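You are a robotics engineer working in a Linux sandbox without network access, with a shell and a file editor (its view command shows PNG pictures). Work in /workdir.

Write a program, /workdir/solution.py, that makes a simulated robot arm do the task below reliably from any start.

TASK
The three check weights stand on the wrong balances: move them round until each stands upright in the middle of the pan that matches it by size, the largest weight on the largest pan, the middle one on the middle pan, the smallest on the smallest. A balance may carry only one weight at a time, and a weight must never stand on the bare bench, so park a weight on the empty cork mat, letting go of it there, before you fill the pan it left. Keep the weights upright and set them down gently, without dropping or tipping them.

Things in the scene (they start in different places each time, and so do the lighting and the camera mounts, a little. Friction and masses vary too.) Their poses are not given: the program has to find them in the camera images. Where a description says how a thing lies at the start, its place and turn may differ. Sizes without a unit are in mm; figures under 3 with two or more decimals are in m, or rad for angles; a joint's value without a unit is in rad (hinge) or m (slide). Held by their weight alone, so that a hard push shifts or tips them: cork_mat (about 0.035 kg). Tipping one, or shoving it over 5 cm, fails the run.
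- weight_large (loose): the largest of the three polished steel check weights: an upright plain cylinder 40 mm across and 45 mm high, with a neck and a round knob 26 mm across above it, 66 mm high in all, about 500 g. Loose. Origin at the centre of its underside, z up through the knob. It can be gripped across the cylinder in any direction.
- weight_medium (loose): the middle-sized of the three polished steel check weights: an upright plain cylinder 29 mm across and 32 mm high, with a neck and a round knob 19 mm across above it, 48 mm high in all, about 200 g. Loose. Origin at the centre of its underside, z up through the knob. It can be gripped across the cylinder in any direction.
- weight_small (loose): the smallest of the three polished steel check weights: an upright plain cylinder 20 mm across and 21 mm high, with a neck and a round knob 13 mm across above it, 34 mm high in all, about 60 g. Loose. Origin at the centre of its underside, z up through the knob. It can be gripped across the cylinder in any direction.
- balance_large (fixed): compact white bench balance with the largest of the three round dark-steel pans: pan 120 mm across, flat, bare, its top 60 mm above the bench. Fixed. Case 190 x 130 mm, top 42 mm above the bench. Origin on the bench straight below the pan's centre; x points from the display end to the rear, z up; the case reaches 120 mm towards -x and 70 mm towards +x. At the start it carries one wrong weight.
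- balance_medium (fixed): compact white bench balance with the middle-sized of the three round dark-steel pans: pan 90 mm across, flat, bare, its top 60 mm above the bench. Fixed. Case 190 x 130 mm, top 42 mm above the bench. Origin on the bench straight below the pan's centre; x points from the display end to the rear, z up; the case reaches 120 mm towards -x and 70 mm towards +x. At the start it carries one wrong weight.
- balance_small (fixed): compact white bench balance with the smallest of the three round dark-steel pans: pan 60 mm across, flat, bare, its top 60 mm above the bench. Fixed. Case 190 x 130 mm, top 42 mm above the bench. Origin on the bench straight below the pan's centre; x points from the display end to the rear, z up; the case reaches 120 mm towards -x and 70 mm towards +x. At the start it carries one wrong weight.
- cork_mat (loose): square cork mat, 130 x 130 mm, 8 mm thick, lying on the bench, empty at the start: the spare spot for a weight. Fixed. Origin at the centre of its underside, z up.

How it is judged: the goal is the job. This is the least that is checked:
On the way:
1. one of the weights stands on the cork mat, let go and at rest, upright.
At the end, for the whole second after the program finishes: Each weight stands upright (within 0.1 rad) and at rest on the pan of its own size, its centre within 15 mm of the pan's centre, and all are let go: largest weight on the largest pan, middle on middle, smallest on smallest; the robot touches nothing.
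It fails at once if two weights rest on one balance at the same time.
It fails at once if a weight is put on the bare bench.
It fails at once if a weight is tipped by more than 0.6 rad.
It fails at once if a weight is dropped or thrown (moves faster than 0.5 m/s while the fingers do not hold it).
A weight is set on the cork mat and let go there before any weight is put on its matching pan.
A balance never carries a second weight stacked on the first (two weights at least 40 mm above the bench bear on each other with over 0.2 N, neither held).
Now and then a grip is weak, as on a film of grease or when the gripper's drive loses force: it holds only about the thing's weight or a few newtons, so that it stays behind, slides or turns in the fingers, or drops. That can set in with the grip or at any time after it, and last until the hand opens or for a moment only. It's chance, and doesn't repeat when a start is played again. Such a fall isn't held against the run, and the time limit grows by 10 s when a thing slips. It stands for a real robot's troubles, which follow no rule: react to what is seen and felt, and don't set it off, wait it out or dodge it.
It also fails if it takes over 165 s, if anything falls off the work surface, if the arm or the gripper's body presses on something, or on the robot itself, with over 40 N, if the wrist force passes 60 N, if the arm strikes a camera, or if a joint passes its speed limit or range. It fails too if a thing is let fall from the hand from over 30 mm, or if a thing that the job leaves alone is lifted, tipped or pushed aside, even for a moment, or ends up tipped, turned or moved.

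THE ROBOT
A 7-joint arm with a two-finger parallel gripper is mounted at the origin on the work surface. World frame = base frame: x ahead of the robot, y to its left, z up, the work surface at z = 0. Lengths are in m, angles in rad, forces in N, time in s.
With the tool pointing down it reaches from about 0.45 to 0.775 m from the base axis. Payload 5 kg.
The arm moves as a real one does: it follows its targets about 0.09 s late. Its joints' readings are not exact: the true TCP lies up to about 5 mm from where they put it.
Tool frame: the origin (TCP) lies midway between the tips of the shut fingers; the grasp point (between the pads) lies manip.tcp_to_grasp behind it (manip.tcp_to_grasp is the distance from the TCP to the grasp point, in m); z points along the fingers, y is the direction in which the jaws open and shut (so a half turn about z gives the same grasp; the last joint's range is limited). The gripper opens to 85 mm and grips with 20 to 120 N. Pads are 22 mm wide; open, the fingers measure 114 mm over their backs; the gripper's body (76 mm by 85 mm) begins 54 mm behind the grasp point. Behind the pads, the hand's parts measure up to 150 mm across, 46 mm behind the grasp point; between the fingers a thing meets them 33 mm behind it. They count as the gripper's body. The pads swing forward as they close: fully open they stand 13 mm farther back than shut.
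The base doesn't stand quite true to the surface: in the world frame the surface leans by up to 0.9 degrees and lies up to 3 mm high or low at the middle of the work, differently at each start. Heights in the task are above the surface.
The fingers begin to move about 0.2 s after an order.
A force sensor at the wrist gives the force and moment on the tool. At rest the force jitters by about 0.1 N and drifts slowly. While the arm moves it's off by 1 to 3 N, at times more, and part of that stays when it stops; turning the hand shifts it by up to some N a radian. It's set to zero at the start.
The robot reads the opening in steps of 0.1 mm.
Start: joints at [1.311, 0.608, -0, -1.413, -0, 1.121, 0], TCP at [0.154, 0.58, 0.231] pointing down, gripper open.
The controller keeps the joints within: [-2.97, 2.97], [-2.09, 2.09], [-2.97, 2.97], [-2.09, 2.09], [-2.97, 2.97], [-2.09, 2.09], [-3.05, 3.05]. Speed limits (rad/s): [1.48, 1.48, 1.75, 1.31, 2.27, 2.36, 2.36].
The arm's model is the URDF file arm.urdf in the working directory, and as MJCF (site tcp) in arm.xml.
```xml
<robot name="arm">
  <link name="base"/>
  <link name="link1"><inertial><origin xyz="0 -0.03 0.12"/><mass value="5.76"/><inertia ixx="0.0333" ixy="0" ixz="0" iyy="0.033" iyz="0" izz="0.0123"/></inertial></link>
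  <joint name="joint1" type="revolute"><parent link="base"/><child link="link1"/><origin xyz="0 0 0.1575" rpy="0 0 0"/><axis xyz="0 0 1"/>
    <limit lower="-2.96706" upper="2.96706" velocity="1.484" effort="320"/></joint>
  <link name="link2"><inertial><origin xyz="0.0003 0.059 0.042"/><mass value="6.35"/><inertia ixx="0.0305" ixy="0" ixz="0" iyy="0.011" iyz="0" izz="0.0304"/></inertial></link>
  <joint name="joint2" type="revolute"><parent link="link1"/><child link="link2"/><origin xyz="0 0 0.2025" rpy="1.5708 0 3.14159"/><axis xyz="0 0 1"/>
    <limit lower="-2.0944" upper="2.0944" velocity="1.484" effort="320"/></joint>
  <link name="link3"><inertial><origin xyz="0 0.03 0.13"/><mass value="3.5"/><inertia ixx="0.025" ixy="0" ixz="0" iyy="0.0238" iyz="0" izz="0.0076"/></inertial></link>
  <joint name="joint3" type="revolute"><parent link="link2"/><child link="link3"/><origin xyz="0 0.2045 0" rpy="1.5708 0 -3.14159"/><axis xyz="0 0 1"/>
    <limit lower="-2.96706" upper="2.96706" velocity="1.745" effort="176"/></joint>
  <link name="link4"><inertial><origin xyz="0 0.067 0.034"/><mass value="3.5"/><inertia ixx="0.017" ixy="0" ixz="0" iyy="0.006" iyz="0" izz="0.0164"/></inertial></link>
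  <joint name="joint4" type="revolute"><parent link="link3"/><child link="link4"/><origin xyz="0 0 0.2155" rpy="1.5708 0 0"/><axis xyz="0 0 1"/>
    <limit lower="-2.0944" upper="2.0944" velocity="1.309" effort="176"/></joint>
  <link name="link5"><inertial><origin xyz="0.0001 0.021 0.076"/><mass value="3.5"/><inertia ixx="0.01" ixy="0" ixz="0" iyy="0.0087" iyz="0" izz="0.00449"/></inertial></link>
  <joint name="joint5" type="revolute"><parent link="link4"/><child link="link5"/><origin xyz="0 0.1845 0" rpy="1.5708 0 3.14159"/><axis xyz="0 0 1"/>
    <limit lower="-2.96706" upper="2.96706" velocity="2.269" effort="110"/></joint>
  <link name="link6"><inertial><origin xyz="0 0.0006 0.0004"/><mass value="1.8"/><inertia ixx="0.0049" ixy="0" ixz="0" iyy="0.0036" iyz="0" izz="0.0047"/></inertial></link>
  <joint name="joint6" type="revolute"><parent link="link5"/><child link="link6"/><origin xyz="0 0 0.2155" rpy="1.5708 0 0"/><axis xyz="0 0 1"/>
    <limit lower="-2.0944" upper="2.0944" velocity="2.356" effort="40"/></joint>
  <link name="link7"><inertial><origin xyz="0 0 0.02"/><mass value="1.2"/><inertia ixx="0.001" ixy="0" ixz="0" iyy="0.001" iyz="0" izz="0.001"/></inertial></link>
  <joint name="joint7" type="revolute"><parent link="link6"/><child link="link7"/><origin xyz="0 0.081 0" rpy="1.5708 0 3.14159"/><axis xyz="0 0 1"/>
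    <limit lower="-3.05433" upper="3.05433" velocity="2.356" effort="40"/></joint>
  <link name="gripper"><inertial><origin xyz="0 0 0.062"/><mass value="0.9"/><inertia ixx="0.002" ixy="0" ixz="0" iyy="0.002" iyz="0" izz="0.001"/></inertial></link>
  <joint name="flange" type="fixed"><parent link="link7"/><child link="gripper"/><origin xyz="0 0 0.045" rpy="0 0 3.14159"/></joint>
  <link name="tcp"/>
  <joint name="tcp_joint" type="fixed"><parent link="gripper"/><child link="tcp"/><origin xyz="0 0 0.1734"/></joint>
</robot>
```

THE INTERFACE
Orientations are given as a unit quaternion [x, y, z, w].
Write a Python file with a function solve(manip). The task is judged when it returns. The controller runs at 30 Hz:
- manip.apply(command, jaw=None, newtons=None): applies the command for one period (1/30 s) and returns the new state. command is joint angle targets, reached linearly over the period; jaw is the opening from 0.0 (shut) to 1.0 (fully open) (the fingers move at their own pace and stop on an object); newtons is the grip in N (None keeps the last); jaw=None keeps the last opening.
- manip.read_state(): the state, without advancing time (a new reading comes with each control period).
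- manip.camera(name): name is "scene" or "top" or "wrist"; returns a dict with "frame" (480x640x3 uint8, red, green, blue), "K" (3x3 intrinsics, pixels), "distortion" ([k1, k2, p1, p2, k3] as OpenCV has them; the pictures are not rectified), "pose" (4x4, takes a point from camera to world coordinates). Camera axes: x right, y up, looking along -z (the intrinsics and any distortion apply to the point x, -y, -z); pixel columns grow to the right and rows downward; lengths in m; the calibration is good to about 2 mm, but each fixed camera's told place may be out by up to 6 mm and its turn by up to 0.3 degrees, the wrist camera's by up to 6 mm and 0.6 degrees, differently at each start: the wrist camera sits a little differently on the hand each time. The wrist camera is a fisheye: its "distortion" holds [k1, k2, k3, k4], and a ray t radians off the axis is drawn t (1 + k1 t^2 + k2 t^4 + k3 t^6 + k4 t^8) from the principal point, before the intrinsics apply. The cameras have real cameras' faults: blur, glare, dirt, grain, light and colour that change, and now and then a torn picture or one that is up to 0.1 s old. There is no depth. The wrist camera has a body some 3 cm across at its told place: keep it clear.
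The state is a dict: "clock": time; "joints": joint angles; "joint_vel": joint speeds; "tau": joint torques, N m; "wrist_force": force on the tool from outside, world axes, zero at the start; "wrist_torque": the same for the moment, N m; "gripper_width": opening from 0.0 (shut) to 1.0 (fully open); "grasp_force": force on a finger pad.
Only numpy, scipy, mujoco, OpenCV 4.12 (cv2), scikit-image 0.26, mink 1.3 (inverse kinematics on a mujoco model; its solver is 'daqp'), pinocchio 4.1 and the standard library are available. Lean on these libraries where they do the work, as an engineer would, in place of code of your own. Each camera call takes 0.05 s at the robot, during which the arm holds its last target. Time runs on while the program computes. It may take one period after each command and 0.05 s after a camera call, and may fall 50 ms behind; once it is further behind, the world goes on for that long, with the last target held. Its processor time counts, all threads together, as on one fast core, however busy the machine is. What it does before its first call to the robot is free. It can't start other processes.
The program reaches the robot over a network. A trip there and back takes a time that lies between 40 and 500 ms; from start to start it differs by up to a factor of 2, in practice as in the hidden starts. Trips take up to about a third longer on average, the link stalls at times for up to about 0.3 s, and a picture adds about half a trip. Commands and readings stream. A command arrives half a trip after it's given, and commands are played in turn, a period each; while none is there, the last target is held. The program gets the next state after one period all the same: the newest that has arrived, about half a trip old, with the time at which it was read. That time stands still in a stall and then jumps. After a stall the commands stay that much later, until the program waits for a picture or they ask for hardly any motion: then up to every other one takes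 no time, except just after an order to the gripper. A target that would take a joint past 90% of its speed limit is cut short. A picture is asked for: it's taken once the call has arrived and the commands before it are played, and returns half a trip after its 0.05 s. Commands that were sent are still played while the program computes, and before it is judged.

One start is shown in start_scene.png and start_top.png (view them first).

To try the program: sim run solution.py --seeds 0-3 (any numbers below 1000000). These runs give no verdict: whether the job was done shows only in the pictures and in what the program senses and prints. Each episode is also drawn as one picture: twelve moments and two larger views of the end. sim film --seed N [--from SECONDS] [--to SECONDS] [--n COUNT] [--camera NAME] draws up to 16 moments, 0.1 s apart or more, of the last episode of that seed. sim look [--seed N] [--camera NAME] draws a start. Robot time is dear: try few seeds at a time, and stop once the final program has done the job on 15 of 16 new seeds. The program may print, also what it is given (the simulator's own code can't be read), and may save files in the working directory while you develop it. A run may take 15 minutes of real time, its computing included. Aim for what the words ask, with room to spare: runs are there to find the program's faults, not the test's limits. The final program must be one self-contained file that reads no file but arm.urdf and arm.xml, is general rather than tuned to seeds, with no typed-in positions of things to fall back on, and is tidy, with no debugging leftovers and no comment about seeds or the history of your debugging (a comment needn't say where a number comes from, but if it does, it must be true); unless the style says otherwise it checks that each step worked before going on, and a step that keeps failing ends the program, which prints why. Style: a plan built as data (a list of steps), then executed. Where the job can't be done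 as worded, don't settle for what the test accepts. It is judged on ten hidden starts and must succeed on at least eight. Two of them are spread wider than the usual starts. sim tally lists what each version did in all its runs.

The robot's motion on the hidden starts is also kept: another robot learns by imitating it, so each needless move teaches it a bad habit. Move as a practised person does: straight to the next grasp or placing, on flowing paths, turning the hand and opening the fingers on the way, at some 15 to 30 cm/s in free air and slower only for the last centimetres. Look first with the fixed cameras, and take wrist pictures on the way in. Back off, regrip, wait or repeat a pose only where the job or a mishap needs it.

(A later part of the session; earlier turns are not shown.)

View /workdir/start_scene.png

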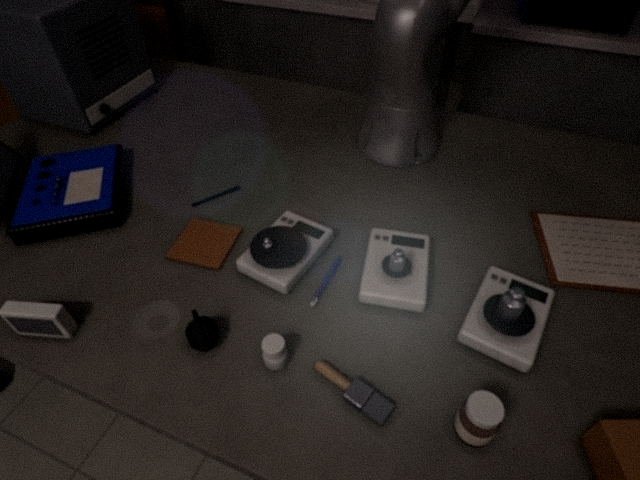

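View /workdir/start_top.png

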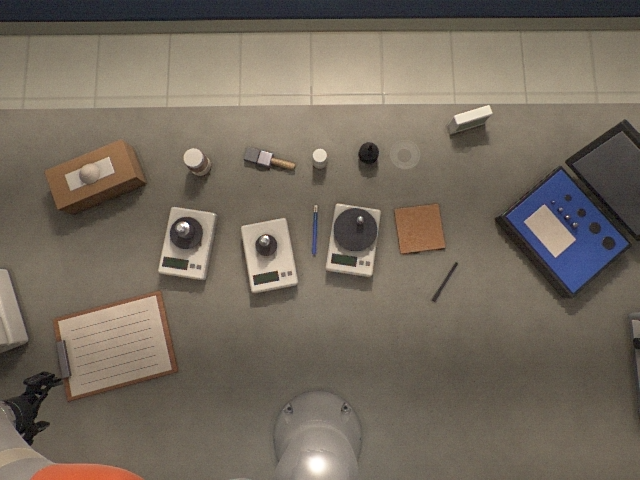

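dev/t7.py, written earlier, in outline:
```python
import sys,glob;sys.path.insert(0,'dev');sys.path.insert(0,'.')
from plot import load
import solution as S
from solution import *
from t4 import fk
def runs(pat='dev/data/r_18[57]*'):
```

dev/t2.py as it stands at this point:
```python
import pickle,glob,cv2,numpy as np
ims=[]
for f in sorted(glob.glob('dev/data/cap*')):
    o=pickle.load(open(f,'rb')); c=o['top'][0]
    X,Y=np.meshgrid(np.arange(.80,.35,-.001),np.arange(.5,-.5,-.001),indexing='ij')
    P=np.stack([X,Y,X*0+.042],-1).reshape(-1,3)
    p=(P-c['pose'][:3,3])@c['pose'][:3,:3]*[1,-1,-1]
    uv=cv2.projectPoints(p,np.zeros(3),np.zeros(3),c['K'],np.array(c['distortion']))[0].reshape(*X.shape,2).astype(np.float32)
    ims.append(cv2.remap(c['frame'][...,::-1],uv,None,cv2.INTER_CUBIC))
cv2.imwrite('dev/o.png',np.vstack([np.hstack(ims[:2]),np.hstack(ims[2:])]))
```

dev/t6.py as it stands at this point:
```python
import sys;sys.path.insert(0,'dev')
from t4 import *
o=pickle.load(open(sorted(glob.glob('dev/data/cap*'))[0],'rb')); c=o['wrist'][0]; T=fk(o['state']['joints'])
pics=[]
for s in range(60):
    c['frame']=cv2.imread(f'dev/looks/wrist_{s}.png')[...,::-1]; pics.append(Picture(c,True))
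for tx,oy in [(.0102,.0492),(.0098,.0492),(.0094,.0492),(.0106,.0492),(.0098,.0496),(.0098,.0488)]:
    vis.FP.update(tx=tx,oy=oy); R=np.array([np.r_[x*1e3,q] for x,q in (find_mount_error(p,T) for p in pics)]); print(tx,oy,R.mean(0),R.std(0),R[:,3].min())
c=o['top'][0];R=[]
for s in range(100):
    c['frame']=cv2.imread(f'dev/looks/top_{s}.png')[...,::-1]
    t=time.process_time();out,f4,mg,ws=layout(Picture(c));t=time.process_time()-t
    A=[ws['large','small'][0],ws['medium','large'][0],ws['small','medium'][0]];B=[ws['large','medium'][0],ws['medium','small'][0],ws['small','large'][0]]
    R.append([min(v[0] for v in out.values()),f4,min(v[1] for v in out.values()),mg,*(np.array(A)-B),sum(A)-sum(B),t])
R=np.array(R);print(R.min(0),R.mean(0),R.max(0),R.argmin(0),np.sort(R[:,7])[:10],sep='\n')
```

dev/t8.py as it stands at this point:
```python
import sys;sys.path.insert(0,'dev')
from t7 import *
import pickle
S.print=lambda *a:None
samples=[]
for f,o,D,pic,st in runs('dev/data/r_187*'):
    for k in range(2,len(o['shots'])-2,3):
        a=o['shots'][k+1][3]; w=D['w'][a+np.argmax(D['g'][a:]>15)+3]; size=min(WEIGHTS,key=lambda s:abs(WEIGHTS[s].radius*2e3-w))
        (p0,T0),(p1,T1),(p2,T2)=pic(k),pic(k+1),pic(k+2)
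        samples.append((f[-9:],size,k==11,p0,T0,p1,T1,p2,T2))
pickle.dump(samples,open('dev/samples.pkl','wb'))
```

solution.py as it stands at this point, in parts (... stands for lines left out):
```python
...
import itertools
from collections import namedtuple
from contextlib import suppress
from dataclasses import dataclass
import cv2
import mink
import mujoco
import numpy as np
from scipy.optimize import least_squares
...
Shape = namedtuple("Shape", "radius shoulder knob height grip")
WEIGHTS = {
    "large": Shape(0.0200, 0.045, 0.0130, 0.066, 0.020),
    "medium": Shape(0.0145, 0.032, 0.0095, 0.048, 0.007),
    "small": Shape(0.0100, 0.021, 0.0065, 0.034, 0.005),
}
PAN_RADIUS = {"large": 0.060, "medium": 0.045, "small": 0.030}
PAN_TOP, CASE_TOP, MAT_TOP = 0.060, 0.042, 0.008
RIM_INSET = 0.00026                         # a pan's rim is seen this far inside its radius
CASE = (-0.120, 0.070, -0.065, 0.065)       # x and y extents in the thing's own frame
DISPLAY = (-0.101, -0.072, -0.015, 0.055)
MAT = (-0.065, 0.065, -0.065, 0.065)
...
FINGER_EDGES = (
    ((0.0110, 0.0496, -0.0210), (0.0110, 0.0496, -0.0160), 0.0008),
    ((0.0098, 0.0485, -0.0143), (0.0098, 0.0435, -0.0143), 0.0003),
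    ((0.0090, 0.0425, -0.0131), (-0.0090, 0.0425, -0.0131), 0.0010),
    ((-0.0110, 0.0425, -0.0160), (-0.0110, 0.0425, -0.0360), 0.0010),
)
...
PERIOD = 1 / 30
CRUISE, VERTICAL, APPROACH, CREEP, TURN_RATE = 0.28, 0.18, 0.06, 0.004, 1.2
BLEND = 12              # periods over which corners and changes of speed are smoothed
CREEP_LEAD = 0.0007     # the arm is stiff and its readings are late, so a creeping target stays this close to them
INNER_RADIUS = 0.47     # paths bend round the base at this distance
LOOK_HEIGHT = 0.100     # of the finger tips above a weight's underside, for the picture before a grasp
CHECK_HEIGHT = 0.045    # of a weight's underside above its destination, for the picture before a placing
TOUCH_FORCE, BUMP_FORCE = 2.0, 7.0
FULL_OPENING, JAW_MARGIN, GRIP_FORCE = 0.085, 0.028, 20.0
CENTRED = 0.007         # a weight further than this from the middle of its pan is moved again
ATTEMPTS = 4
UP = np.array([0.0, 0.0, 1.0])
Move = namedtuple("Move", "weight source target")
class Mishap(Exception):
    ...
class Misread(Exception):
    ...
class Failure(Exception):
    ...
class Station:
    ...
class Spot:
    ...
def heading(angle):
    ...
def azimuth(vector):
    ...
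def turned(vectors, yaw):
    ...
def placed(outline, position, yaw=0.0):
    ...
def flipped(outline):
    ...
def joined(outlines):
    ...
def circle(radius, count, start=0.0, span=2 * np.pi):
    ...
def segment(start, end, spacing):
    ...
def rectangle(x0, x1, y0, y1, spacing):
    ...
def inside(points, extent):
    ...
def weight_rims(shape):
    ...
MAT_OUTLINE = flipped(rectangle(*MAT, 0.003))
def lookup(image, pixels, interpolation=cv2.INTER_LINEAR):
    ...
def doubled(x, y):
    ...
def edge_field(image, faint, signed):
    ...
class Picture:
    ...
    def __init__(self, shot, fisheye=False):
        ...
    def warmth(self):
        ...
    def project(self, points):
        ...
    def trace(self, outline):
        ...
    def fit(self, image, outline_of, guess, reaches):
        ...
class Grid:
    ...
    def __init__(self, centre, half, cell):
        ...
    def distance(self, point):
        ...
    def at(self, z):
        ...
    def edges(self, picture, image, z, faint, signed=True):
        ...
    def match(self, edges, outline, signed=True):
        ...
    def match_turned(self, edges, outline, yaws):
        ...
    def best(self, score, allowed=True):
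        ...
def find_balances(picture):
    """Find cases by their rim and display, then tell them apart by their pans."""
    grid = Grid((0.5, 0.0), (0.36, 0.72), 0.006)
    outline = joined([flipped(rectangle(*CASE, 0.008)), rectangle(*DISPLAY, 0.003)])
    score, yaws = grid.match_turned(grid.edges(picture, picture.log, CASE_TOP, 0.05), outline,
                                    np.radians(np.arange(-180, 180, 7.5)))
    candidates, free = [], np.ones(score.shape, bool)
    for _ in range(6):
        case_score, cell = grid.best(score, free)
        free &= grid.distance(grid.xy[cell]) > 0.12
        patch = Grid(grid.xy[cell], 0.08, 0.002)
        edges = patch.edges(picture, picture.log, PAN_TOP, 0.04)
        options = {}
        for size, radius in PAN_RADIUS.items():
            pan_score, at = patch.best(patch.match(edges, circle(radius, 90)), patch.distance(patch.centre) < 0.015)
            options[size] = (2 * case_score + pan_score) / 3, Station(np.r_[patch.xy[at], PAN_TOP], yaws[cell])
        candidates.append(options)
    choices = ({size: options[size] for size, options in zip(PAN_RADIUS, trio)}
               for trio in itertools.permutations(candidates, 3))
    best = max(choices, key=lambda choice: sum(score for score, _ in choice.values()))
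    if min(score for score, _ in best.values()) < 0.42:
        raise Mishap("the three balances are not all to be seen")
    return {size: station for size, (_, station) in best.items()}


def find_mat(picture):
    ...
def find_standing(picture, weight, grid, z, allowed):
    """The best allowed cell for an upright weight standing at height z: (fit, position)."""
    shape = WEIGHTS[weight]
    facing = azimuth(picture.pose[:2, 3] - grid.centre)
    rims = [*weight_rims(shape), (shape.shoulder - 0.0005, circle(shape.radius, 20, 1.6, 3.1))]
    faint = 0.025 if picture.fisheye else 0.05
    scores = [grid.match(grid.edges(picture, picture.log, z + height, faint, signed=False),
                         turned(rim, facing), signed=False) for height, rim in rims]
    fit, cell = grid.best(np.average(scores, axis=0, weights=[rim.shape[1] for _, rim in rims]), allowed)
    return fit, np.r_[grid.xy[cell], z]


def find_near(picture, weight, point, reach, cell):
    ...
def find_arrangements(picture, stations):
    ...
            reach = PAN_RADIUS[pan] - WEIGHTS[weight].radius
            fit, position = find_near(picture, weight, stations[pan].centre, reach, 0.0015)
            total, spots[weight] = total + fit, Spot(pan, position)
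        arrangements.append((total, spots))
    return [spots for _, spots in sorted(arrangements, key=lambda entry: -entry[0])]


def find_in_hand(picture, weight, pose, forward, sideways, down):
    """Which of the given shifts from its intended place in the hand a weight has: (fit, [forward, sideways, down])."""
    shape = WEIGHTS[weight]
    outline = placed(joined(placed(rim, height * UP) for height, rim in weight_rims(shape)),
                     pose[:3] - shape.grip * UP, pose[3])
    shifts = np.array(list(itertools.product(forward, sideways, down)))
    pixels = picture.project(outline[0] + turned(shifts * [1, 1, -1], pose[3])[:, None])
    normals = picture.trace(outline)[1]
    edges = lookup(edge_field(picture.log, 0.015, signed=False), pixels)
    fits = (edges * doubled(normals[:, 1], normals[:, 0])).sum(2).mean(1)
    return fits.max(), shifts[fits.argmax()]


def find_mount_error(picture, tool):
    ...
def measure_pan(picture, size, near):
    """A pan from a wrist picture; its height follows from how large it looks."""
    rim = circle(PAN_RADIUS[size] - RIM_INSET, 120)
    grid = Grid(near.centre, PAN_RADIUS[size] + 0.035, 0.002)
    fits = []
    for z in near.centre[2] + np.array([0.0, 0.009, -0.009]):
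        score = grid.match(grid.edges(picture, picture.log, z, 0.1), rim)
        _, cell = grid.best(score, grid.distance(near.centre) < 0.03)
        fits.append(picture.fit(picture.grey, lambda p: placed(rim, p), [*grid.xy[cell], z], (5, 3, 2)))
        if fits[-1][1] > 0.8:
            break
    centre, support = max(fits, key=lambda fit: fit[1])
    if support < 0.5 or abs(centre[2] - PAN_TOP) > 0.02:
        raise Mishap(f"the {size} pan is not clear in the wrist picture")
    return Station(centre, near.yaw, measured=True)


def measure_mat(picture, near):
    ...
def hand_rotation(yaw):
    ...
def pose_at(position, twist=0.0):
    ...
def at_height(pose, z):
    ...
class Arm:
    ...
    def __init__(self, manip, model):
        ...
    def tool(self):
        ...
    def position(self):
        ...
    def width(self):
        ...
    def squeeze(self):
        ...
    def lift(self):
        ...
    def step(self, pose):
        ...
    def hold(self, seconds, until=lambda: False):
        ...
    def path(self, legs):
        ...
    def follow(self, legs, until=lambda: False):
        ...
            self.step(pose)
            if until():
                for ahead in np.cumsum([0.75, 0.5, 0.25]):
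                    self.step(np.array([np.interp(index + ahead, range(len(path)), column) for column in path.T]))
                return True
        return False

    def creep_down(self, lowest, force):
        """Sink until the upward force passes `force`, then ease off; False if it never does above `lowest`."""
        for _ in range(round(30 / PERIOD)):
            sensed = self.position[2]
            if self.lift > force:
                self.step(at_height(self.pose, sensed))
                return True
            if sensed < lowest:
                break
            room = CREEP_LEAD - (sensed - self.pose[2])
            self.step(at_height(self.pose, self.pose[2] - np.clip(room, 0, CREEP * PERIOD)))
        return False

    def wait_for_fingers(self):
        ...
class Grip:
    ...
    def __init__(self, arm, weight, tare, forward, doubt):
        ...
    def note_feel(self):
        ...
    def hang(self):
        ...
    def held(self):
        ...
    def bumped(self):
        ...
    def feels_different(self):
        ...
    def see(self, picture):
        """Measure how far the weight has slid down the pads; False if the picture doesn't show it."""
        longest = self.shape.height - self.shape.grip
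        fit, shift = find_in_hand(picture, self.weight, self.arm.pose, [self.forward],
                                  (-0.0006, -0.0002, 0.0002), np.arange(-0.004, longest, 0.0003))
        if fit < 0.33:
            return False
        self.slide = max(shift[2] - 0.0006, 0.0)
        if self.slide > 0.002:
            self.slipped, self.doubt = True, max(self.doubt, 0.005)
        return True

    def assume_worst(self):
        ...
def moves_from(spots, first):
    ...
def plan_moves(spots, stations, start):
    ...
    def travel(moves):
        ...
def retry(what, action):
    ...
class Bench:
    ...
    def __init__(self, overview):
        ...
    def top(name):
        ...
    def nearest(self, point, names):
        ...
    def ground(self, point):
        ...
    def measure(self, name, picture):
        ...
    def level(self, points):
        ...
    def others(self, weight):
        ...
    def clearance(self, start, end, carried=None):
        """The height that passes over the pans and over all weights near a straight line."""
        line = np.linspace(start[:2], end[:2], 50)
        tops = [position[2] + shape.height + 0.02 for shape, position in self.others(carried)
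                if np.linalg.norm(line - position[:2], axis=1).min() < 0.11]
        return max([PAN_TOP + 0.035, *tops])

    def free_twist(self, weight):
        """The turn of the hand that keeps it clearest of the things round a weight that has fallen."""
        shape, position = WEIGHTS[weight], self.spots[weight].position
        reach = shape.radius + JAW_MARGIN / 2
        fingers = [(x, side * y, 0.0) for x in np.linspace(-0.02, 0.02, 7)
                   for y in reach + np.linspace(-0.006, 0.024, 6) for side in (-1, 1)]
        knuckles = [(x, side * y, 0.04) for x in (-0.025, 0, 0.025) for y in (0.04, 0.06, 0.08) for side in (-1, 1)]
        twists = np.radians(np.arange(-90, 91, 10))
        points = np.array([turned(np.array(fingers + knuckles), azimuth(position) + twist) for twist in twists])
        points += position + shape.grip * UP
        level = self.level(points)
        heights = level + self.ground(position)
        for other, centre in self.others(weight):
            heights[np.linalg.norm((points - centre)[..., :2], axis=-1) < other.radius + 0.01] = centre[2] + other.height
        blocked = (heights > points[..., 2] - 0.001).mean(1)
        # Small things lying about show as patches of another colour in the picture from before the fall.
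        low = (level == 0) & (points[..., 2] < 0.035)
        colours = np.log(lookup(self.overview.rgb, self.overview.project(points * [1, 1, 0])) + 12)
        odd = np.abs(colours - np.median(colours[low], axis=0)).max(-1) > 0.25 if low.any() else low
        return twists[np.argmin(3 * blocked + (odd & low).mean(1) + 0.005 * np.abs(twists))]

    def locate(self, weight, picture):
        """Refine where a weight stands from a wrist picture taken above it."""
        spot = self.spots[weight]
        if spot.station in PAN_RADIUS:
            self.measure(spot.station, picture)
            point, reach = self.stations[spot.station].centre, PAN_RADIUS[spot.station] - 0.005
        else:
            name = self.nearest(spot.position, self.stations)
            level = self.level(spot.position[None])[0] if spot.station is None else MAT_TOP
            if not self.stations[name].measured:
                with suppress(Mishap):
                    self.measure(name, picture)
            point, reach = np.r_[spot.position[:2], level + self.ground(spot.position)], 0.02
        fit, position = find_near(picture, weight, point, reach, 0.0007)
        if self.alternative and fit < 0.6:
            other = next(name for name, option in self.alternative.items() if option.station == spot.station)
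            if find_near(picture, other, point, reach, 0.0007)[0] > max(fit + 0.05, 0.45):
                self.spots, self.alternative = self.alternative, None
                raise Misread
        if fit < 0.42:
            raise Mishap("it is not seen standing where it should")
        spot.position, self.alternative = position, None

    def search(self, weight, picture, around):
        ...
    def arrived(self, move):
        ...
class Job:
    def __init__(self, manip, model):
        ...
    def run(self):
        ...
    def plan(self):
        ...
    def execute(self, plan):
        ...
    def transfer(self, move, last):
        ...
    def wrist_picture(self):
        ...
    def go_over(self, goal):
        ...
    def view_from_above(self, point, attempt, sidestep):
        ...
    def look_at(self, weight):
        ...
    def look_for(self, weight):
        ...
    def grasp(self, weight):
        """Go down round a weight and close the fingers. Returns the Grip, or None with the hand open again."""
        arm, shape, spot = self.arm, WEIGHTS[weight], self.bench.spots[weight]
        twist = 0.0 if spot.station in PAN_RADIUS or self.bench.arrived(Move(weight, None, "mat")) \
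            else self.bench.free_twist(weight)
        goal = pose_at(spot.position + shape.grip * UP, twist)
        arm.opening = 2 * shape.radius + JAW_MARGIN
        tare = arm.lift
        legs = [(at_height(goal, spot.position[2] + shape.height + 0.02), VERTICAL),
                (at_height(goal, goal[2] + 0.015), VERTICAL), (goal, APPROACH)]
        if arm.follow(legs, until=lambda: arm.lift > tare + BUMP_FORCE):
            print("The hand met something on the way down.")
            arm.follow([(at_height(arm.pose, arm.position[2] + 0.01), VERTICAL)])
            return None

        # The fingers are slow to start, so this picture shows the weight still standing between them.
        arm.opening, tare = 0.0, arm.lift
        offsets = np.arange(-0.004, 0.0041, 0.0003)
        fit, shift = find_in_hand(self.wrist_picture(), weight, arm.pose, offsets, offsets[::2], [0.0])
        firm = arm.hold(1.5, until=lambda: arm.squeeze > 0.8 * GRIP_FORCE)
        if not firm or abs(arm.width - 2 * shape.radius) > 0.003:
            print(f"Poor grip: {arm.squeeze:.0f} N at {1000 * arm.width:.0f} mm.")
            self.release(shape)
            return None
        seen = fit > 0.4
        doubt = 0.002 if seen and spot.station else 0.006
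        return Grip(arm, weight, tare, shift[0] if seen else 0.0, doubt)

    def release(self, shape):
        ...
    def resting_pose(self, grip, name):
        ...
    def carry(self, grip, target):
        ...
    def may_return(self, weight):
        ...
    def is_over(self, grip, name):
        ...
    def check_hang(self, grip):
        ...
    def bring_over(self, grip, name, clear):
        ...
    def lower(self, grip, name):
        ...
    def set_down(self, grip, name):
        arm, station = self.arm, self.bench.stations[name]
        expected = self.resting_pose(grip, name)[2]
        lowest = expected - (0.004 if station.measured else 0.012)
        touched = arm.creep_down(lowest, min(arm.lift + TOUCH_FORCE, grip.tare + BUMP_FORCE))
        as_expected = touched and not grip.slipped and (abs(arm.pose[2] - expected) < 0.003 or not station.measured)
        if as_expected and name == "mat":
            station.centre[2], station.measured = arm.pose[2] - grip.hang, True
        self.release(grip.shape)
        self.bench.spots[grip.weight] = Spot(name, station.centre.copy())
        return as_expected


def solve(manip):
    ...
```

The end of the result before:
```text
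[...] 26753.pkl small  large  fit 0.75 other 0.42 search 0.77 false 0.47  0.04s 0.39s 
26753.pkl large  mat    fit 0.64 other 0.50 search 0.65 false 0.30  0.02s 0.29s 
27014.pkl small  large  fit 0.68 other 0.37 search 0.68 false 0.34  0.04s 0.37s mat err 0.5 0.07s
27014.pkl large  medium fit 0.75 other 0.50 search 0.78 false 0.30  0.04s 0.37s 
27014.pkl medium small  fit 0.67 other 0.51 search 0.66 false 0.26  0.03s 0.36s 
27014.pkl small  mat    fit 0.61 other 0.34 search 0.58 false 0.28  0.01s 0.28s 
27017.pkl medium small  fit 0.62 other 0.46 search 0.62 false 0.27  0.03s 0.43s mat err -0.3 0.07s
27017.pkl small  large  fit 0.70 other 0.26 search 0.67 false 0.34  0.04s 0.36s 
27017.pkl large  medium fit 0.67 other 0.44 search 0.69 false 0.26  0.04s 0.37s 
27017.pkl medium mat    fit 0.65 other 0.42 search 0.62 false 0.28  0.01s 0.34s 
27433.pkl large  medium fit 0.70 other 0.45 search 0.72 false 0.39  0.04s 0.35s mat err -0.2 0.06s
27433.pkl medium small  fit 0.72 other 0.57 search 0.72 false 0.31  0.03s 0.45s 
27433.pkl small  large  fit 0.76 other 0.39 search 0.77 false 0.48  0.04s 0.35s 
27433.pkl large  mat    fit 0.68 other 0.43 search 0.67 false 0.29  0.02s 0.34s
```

```bash
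cd /workdir; cat > dev/t12.py <<'E'
import sys;sys.path.insert(0,'dev')
from t7 import *
import time,pickle
c=pickle.load(open(sorted(glob.glob('dev/data/cap*'))[0],'rb'))['top'][0]
ims=[]
for s in (24,44,74,78,96,11,39,48):
    c['frame']=cv2.imread(f'dev/looks/top_{s}.png')[...,::-1]; p=Picture(c); b=Bench(p); im=cv2.resize(c['frame'][...,::-1],None,fx=2,fy=2)
    for k,st in b.stations.items():
        for ol in ([MAT_OUTLINE] if k=='mat' else [circle(PAN_RADIUS[k],40),placed(rectangle(*CASE,.006),-.018*UP)]):
            for u in p.project(placed(ol,st.centre,st.yaw)[0]): cv2.circle(im,tuple((u*2+.5).round().astype(int)),1,(0,0,255),-1)
    for w,sp in b.spots.items(): cv2.circle(im,tuple((p.project(sp.position+WEIGHTS[w].shoulder*UP)*2+.5).round().astype(int)),int(WEIGHTS[w].radius*780),(0,255,0))
    ims.append(im[320:640,220:1060])
top=np.vstack([np.hstack(ims[i*2:i*2+2]) for i in range(4)])
fs=[]
for f,o,D,pic,st in runs('dev/data/r_187*'):
    b=Bench(Picture(o['shots'][1][1]))
    for k in range(2,len(o['shots'])-2,3):
        p,T=pic(k); name=b.nearest(T[:3,3],b.stations)
        if name!='large': continue
        b.measure(name,p);c=b.stations[name].centre
        g=Grid(T[:3,3],.16,.001); lv=b.level(g.at(0)); free=(g.distance(T[:3,3])<.135)&(g.distance(T[:3,3])>.035)
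        fa,pos=max((find_standing(p,'small',g,b.ground(c)+l,free&(lv==l)) for l in np.unique(lv[free])),key=lambda a:a[0])
        u=p.project(pos+.02*UP).round().astype(int); im=np.pad(p.rgb[...,::-1],((105,105),(105,105),(0,0)))[u[1]:u[1]+210,u[0]:u[0]+210].astype(np.uint8).copy(); cv2.circle(im,(105,105),20,(0,0,255));cv2.putText(im,'%.2f'%fa,(5,20),0,.6,(0,255,0)); fs.append(im)
cv2.imwrite('dev/o.png',np.vstack([top,np.hstack(fs[:8])]))
E
python3 dev/t12.py
```

View /workdir/dev/o.png

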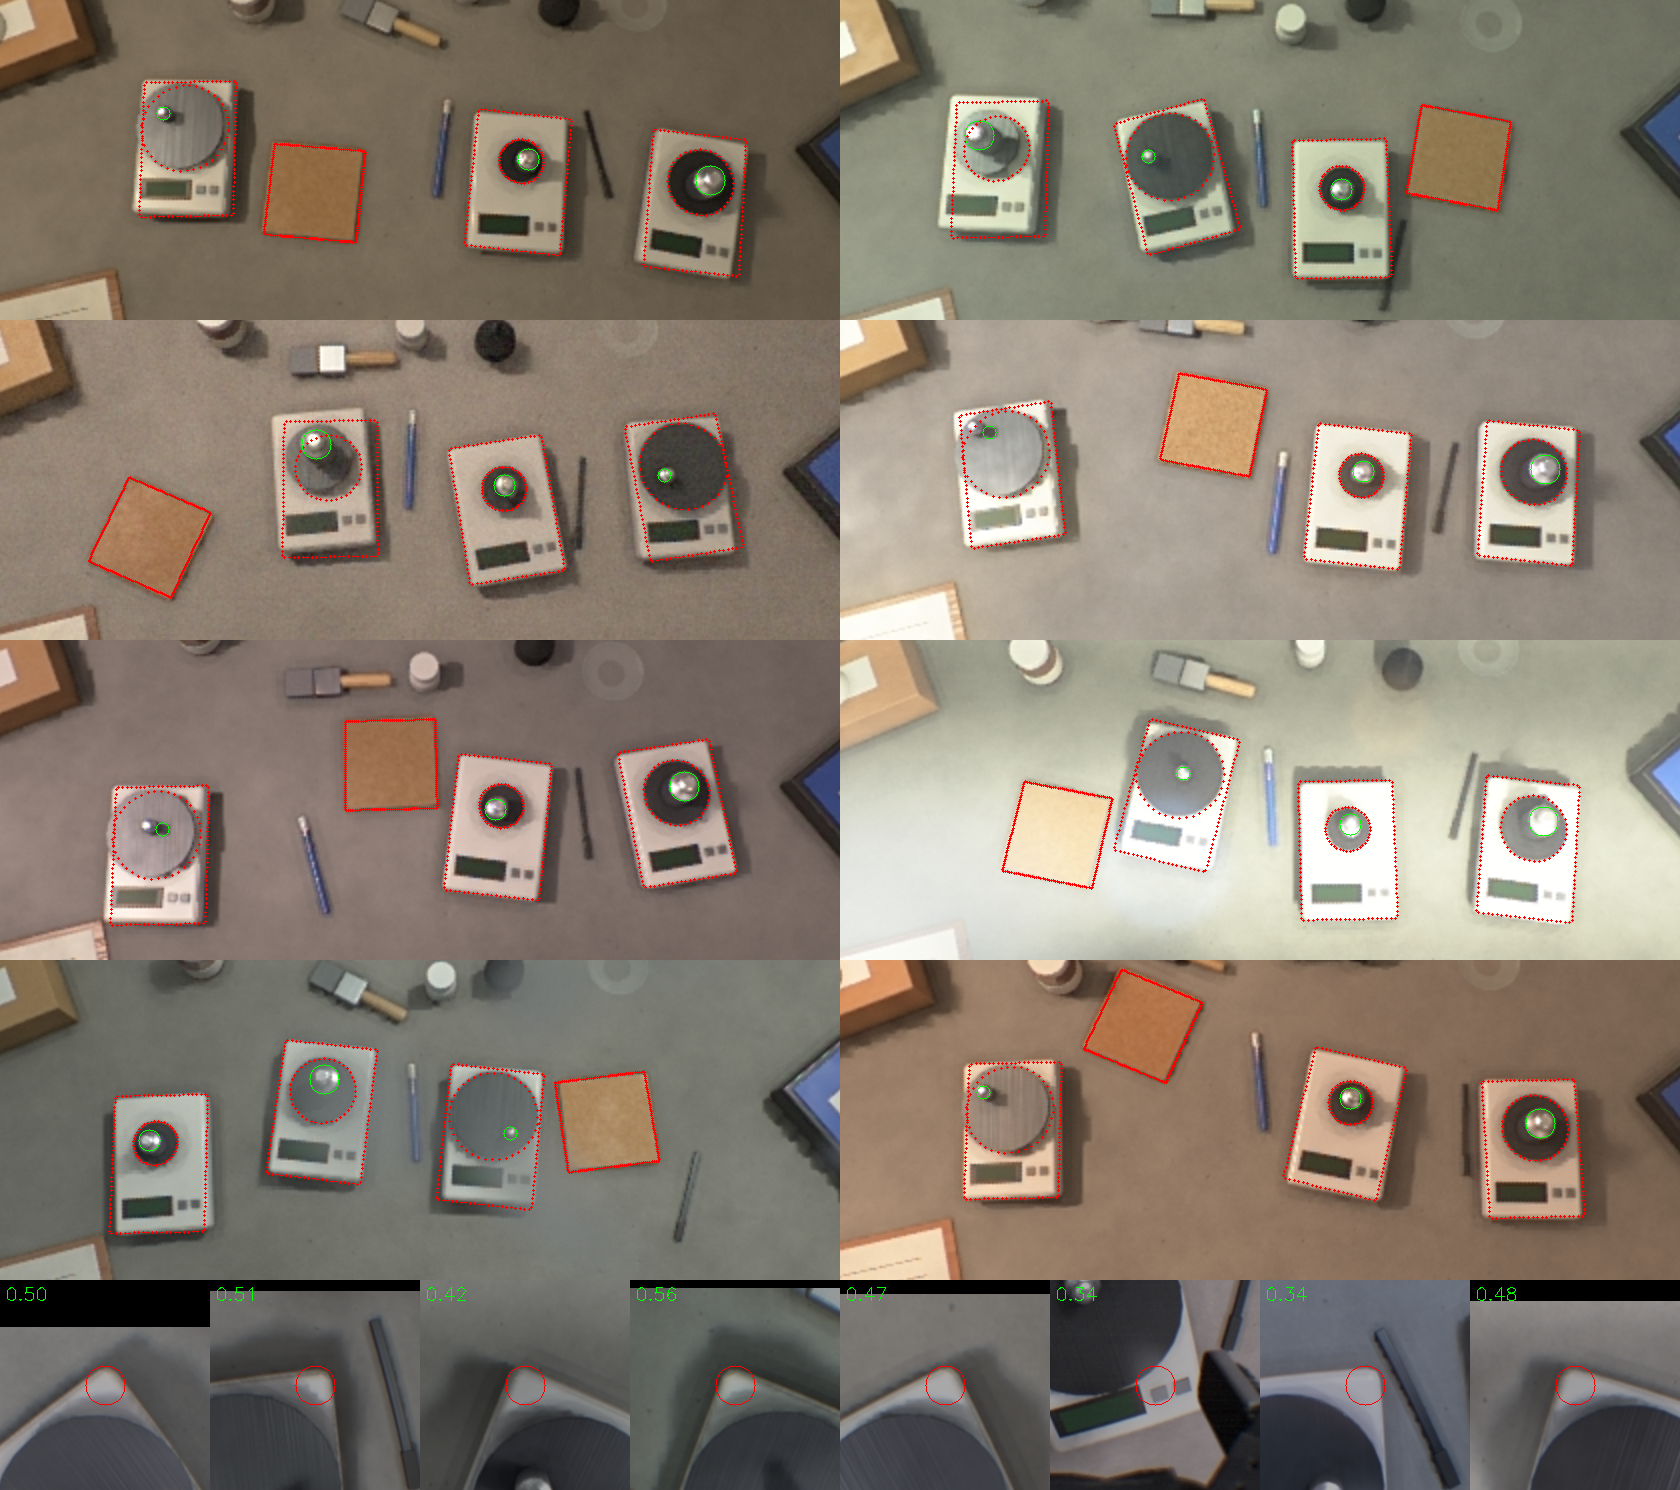

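```bash
cd /workdir; python3 - <<'E'
s=open('solution.py').read()
def rep(a,b):
    global s
    assert s.count(a)==1,a
    s=s.replace(a,b)
rep("patch.distance(patch.centre) < 0.015","patch.distance(patch.centre) < 0.010")
rep("""    grid = Grid(near.centre, PAN_RADIUS[size] + 0.035, 0.002)""","""    grid = Grid(near.centre, PAN_RADIUS[size] + 0.045, 0.002)""")
rep("""        _, cell = grid.best(score, grid.distance(near.centre) < 0.03)
        fits""","""        _, cell = grid.best(score, grid.distance(near.centre) < 0.04)
        fits""")
rep("""    fit, cell = grid.best(np.average(scores, axis=0, weights=[rim.shape[1] for _, rim in rims]), allowed)
""","""    # Any round corner fits some of the rims; a weight also has its knob in the right place.
    overall = np.average(scores, axis=0, weights=[rim.shape[1] for _, rim in rims])
    fit, cell = grid.best(np.minimum(overall, 0.15 + (scores[3] + scores[4] + scores[5]) / 3), allowed)
""")
open('solution.py','w').write(s)
E
python3 dev/t11.py | cut -c1-80
```

```text
24 [0.2  0.   0.01 0.  ] large
78 [0.54 0.   0.   0.  ] large
96 [0.28 0.   0.   0.  ] large
0.38623448823999995
23809.pkl medium small  fit 0.69 other 0.46 search 0.74 false 0.27  0.02s 0.25s 
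23809.pkl small  large  fit 0.75 other 0.37 search 0.76 false 0.41  0.03s 0.26s 
23809.pkl large  medium fit 0.68 other 0.46 search 0.70 false 0.35  0.03s 0.32s 
23809.pkl medium mat    fit 0.60 other 0.43 search 0.61 false 0.31  0.01s 0.31s 
23812.pkl small  large  fit 0.74 other 0.32 search 0.70 false 0.51  0.03s 0.26s 
23812.pkl large  medium fit 0.76 other 0.43 search 0.77 false 0.31  0.03s 0.27s 
23812.pkl medium small  fit 0.74 other 0.45 search 0.76 false 0.27  0.02s 0.27s 
23812.pkl small  mat    fit 0.64 other 0.31 search 0.66 false 0.29  0.01s 0.20s 
23814.pkl medium small  fit 0.75 other 0.52 search 0.77 false 0.28  0.02s 0.25s 
23814.pkl small  large  fit 0.71 other 0.36 search 0.72 false 0.36  0.03s 0.25s 
23814.pkl large  medium fit 0.81 other 0.50 search 0.80 false 0.29  0.03s 0.27s 
23814.pkl medium mat    fit 0.64 other 0.41 search 0.65 false 0.32  0.01s 0.26s 
23816.pkl medium small  fit 0.66 other 0.54 search 0.71 false 0.29  0.02s 0.26s 
23816.pkl small  large  fit 0.70 other 0.24 search 0.72 false 0.45  0.03s 0.31s 
23816.pkl large  medium fit 0.79 other 0.51 search 0.79 false 0.30  0.03s 0.26s 
23816.pkl medium mat    fit 0.53 other 0.49 search 0.58 false 0.29  0.01s 0.25s 
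26753.pkl large  medium fit 0.75 other 0.40 search 0.79 false 0.33  0.03s 0.26s 
26753.pkl medium small  fit 0.67 other 0.47 search 0.71 false 0.30  0.02s 0.26s 
26753.pkl small  large  fit 0.75 other 0.42 search 0.77 false 0.38  0.03s 0.27s 
26753.pkl large  mat    fit 0.64 other 0.50 search 0.65 false 0.30  0.01s 0.20s 
27014.pkl small  large  fit 0.68 other 0.37 search 0.68 false 0.34  0.03s 0.25s 
27014.pkl large  medium fit 0.75 other 0.50 search 0.78 false 0.28  0.03s 0.26s 
27014.pkl medium small  fit 0.67 other 0.51 search 0.66 false 0.26  0.02s 0.26s 
27014.pkl small  mat    fit 0.61 other 0.34 search 0.58 false 0.26  0.01s 0.19s 
27017.pkl medium small  fit 0.62 other 0.46 search 0.62 false 0.25  0.02s 0.33s 
27017.pkl small  large  fit 0.70 other 0.26 search 0.67 false 0.32  0.03s 0.27s 
27017.pkl large  medium fit 0.67 other 0.44 search 0.69 false 0.26  0.03s 0.27s 
27017.pkl medium mat    fit 0.65 other 0.42 search 0.62 false 0.28  0.01s 0.25s 
27433.pkl large  medium fit 0.70 other 0.45 search 0.72 false 0.37  0.03s 0.26s 
27433.pkl medium small  fit 0.72 other 0.57 search 0.72 false 0.31  0.02s 0.32s 
27433.pkl small  large  fit 0.76 other 0.39 search 0.77 false 0.38  0.03s 0.25s 
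27433.pkl large  mat    fit 0.68 other 0.41 search 0.67 false 0.29  0.01s 0.26s
```

```bash
cd /workdir; sed -i 's/        if self.alternative and fit < 0.6:/        if self.alternative:/' solution.py
cat >> dev/wrap_tail.py <<'E'
def _trace(name, fmt, owner=None):
    f = getattr(owner, name) if owner else globals()[name]
    def g(*a, **k):
        r = f(*a, **k); print('  .', name, fmt(a, r)); return r
    setattr(owner, name, g) if owner else globals().__setitem__(name, g)
_trace('find_in_hand', lambda a, r: '%s %.2f %s' % (a[1], r[0], r[1]*1e3))
_trace('locate', lambda a, r: '%s %s %s off %s' % (a[1], a[0].spots[a[1]].station, a[0].spots[a[1]].position*1e3, (a[0].spots[a[1]].position-a[0].stations[a[0].nearest(a[0].spots[a[1]].position, a[0].stations)].centre)[:2]*1e3), Bench)
_trace('search', lambda a, r: '%s %s' % (a[1], a[0].spots[a[1]]), Bench)
_trace('free_twist', lambda a, r: '%.2f' % r, Bench)
_trace('creep_down', lambda a, r: '%s at %+.2f mm, t=%.1f' % (r, (a[0].pose[2]-a[1]-.004)*1e3, a[0].state['clock']), Arm)
E
cat > dev/go.sh <<'E'
cat solution.py ${2:-/dev/null} dev/wrap_tail.py > dev/traced.py; sim run dev/traced.py --seeds $1 | grep -v drawn | tee -a dev/all.log
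E
bash dev/go.sh 44,74,78,96
```

```text
seed 44: ran (36.77 s, 0.62 s of it while the program computed)
  peaks (forces smoothed over 0.04 s; joint_speed as a share of its limit): {'wrist_N': 15.71, 'joint_speed': 0.56}
  printed:
    dev/data/r_19544_4638.pkl
      . locate large medium [592.87 370.13  56.96] off [-1.4 -4.2]
      . find_in_hand large 0.65 [ 0.5 -0.4  0. ]
      . find_in_hand large 0.75 [0.5 0.2 0.5]
      . creep_down True at +0.42 mm, t=10.6
    Done moving the large weight to the mat.
      . locate medium small [ 509.8  -107.21   61.61] off [-7.7  1.4]
      . find_in_hand medium 0.66 [0.5 0.2 0. ]
      . find_in_hand medium 0.63 [0.5 0.2 0.2]
      . creep_down True at +0.54 mm, t=18.7
    Done moving the medium weight to the medium pan.
      . locate small large [564.38 147.77  59.  ] off [-4.2 23.1]
      . find_in_hand small 0.76 [0.2 0.2 0. ]
      . find_in_hand small 0.46 [ 0.2 -0.2 -0.1]
      . creep_down True at +0.01 mm, t=26.3
    Done moving the small weight to the small pan.
      . locate large mat [ 562.48 -282.77   12.91] off [-0.7  0.7]
      . find_in_hand large 0.77 [ 0.8 -0.4  0. ]
      . find_in_hand large 0.59 [ 0.8  0.2 -0.4]
      . creep_down True at +0.98 mm, t=33.9
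      . locate large large [567.7 125.2  59. ] off [-0.7  0.7]
    Done moving the large weight to the large pan.
seed 74: ran (46.05 s, 0.69 s of it while the program computed)
  peaks (forces smoothed over 0.04 s; joint_speed as a share of its limit): {'wrist_N': 11.9, 'joint_speed': 0.52}
  printed:
    dev/data/r_19544_4640.pkl
    The weights stand the other way round; planning again.
      . locate small large [ 573.87 -331.24   69.86] off [-17.5  28.7]
      . find_in_hand small 0.52 [-0.1  0.2  0. ]
      . find_in_hand small 0.57 [-0.1  0.2 -0.4]
      . creep_down True at +1.46 mm, t=13.1
    Done moving the small weight to the mat.
      . locate large medium [606.6  128.02  62.98] off [ 7.  -1.4]
      . find_in_hand large 0.71 [-0.4  0.8  0. ]
      . find_in_hand large 0.71 [-0.4  0.2 -0.1]
      . creep_down True at +1.09 mm, t=21.6
    Done moving the large weight to the large pan.
      . locate medium small [ 556.44 -119.17   66.41] off [-2.8  0. ]
      . find_in_hand medium 0.67 [-0.4  0.2  0. ]
      . find_in_hand medium 0.56 [-0.4  0.2  0.5]
      . creep_down True at +0.17 mm, t=28.8
    Done moving the medium weight to the medium pan.
      . locate small mat [495.51 365.7    7.35] off [ 1.4 -0.7]
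      . find_in_hand small 0.61 [-0.1  1.4  0. ]
    The small weight is slipping.
    The small weight is slipping.
    The small weight has left the fingers.
      . search small Spot(station='mat', position=array([0.5 , 0.36, 0.01]))
      . locate small mat [495.77 365.42   7.35] off [ 1.67 -0.98]
    While moving the small weight to the small pan: it is not yet in its place.
      . find_in_hand small 0.62 [-0.4  0.8  0. ]
      . find_in_hand small 0.59 [-0.4  0.2 -1. ]
      . creep_down True at +0.03 mm, t=43.2
      . locate small small [ 558.82 -119.33   67.43] off [-0.7  0. ]
    Done moving the small weight to the small pan.
seed 78: ran (37.44 s, 0.55 s of it while the program computed)
  peaks (forces smoothed over 0.04 s; joint_speed as a share of its limit): {'wrist_N': 13.37, 'joint_speed': 0.45}
  printed:
    dev/data/r_19544_4642.pkl
      . locate small large [600.88 392.19  66.52] off [28.  24.5]
      . find_in_hand small 0.72 [-1.6 -0.4  0. ]
      . find_in_hand small 0.53 [-1.6  0.2  0.2]
      . creep_down True at -0.29 mm, t=8.9
    Done moving the small weight to the mat.
      . locate large medium [ 538.91 -349.9    58.34] off [-5.6 -1.4]
      . find_in_hand large 0.71 [-0.1 -0.4  0. ]
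      . find_in_hand large 0.69 [-0.1  0.2  0.5]
      . creep_down True at +0.78 mm, t=18.5
    Done moving the large weight to the large pan.
      . locate medium small [ 538.82 -119.45   61.19] off [-1.4 -1.4]
      . find_in_hand medium 0.65 [-0.1 -0.4  0. ]
      . find_in_hand medium 0.56 [-0.1  0.2 -0.7]
      . creep_down True at +0.89 mm, t=26.2
    Done moving the medium weight to the medium pan.
      . locate small mat [621.96  86.23  10.54] off [0.7 0.7]
      . find_in_hand small 0.61 [-0.1 -1.   0. ]
      . find_in_hand small 0.51 [-0.1  0.2  0.2]
      . creep_down True at -1.32 mm, t=34.7
      . locate small small [ 541.53 -117.4    61.22] off [1.4 0.7]
    Done moving the small weight to the small pan.
seed 96: ran (36.98 s, 0.62 s of it while the program computed)
  peaks (forces smoothed over 0.04 s; joint_speed as a share of its limit): {'wrist_N': 12.21, 'joint_speed': 0.47}
  printed:
    dev/data/r_19544_4645.pkl
      . locate small large [520.62 356.09  60.3 ] off [ 5.6 -5.6]
      . find_in_hand small 0.70 [-1. -1.  0.]
      . find_in_hand small 0.48 [-1.   0.2 -0.7]
      . creep_down True at +0.35 mm, t=9.0
    Done moving the small weight to the mat.
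      . locate large medium [ 573.85 -349.17   65.54] off [-1.4  3.5]
      . find_in_hand large 0.75 [-0.7 -1.   0. ]
      . find_in_hand large 0.62 [-0.7 -0.2 -0.1]
      . creep_down True at -0.20 mm, t=18.7
    Done moving the large weight to the large pan.
      . locate medium small [ 548.09 -105.05   63.72] off [-7.7  8.4]
      . find_in_hand medium 0.64 [-0.1 -1.   0. ]
      . find_in_hand medium 0.56 [-0.1  0.2 -1.3]
      . creep_down True at +0.97 mm, t=26.4
    Done moving the medium weight to the medium pan.
      . locate small mat [627.38  42.05  11.25] off [1.4 1.4]
      . find_in_hand small 0.57 [-1.6 -1.6  0. ]
      . find_in_hand small 0.45 [-1.6  0.2  0.8]
      . creep_down True at -0.09 mm, t=34.2
      . locate small small [ 556.67 -112.69   64.02] off [0.7 0.7]
    Done moving the small weight to the small pan.
4 run
```

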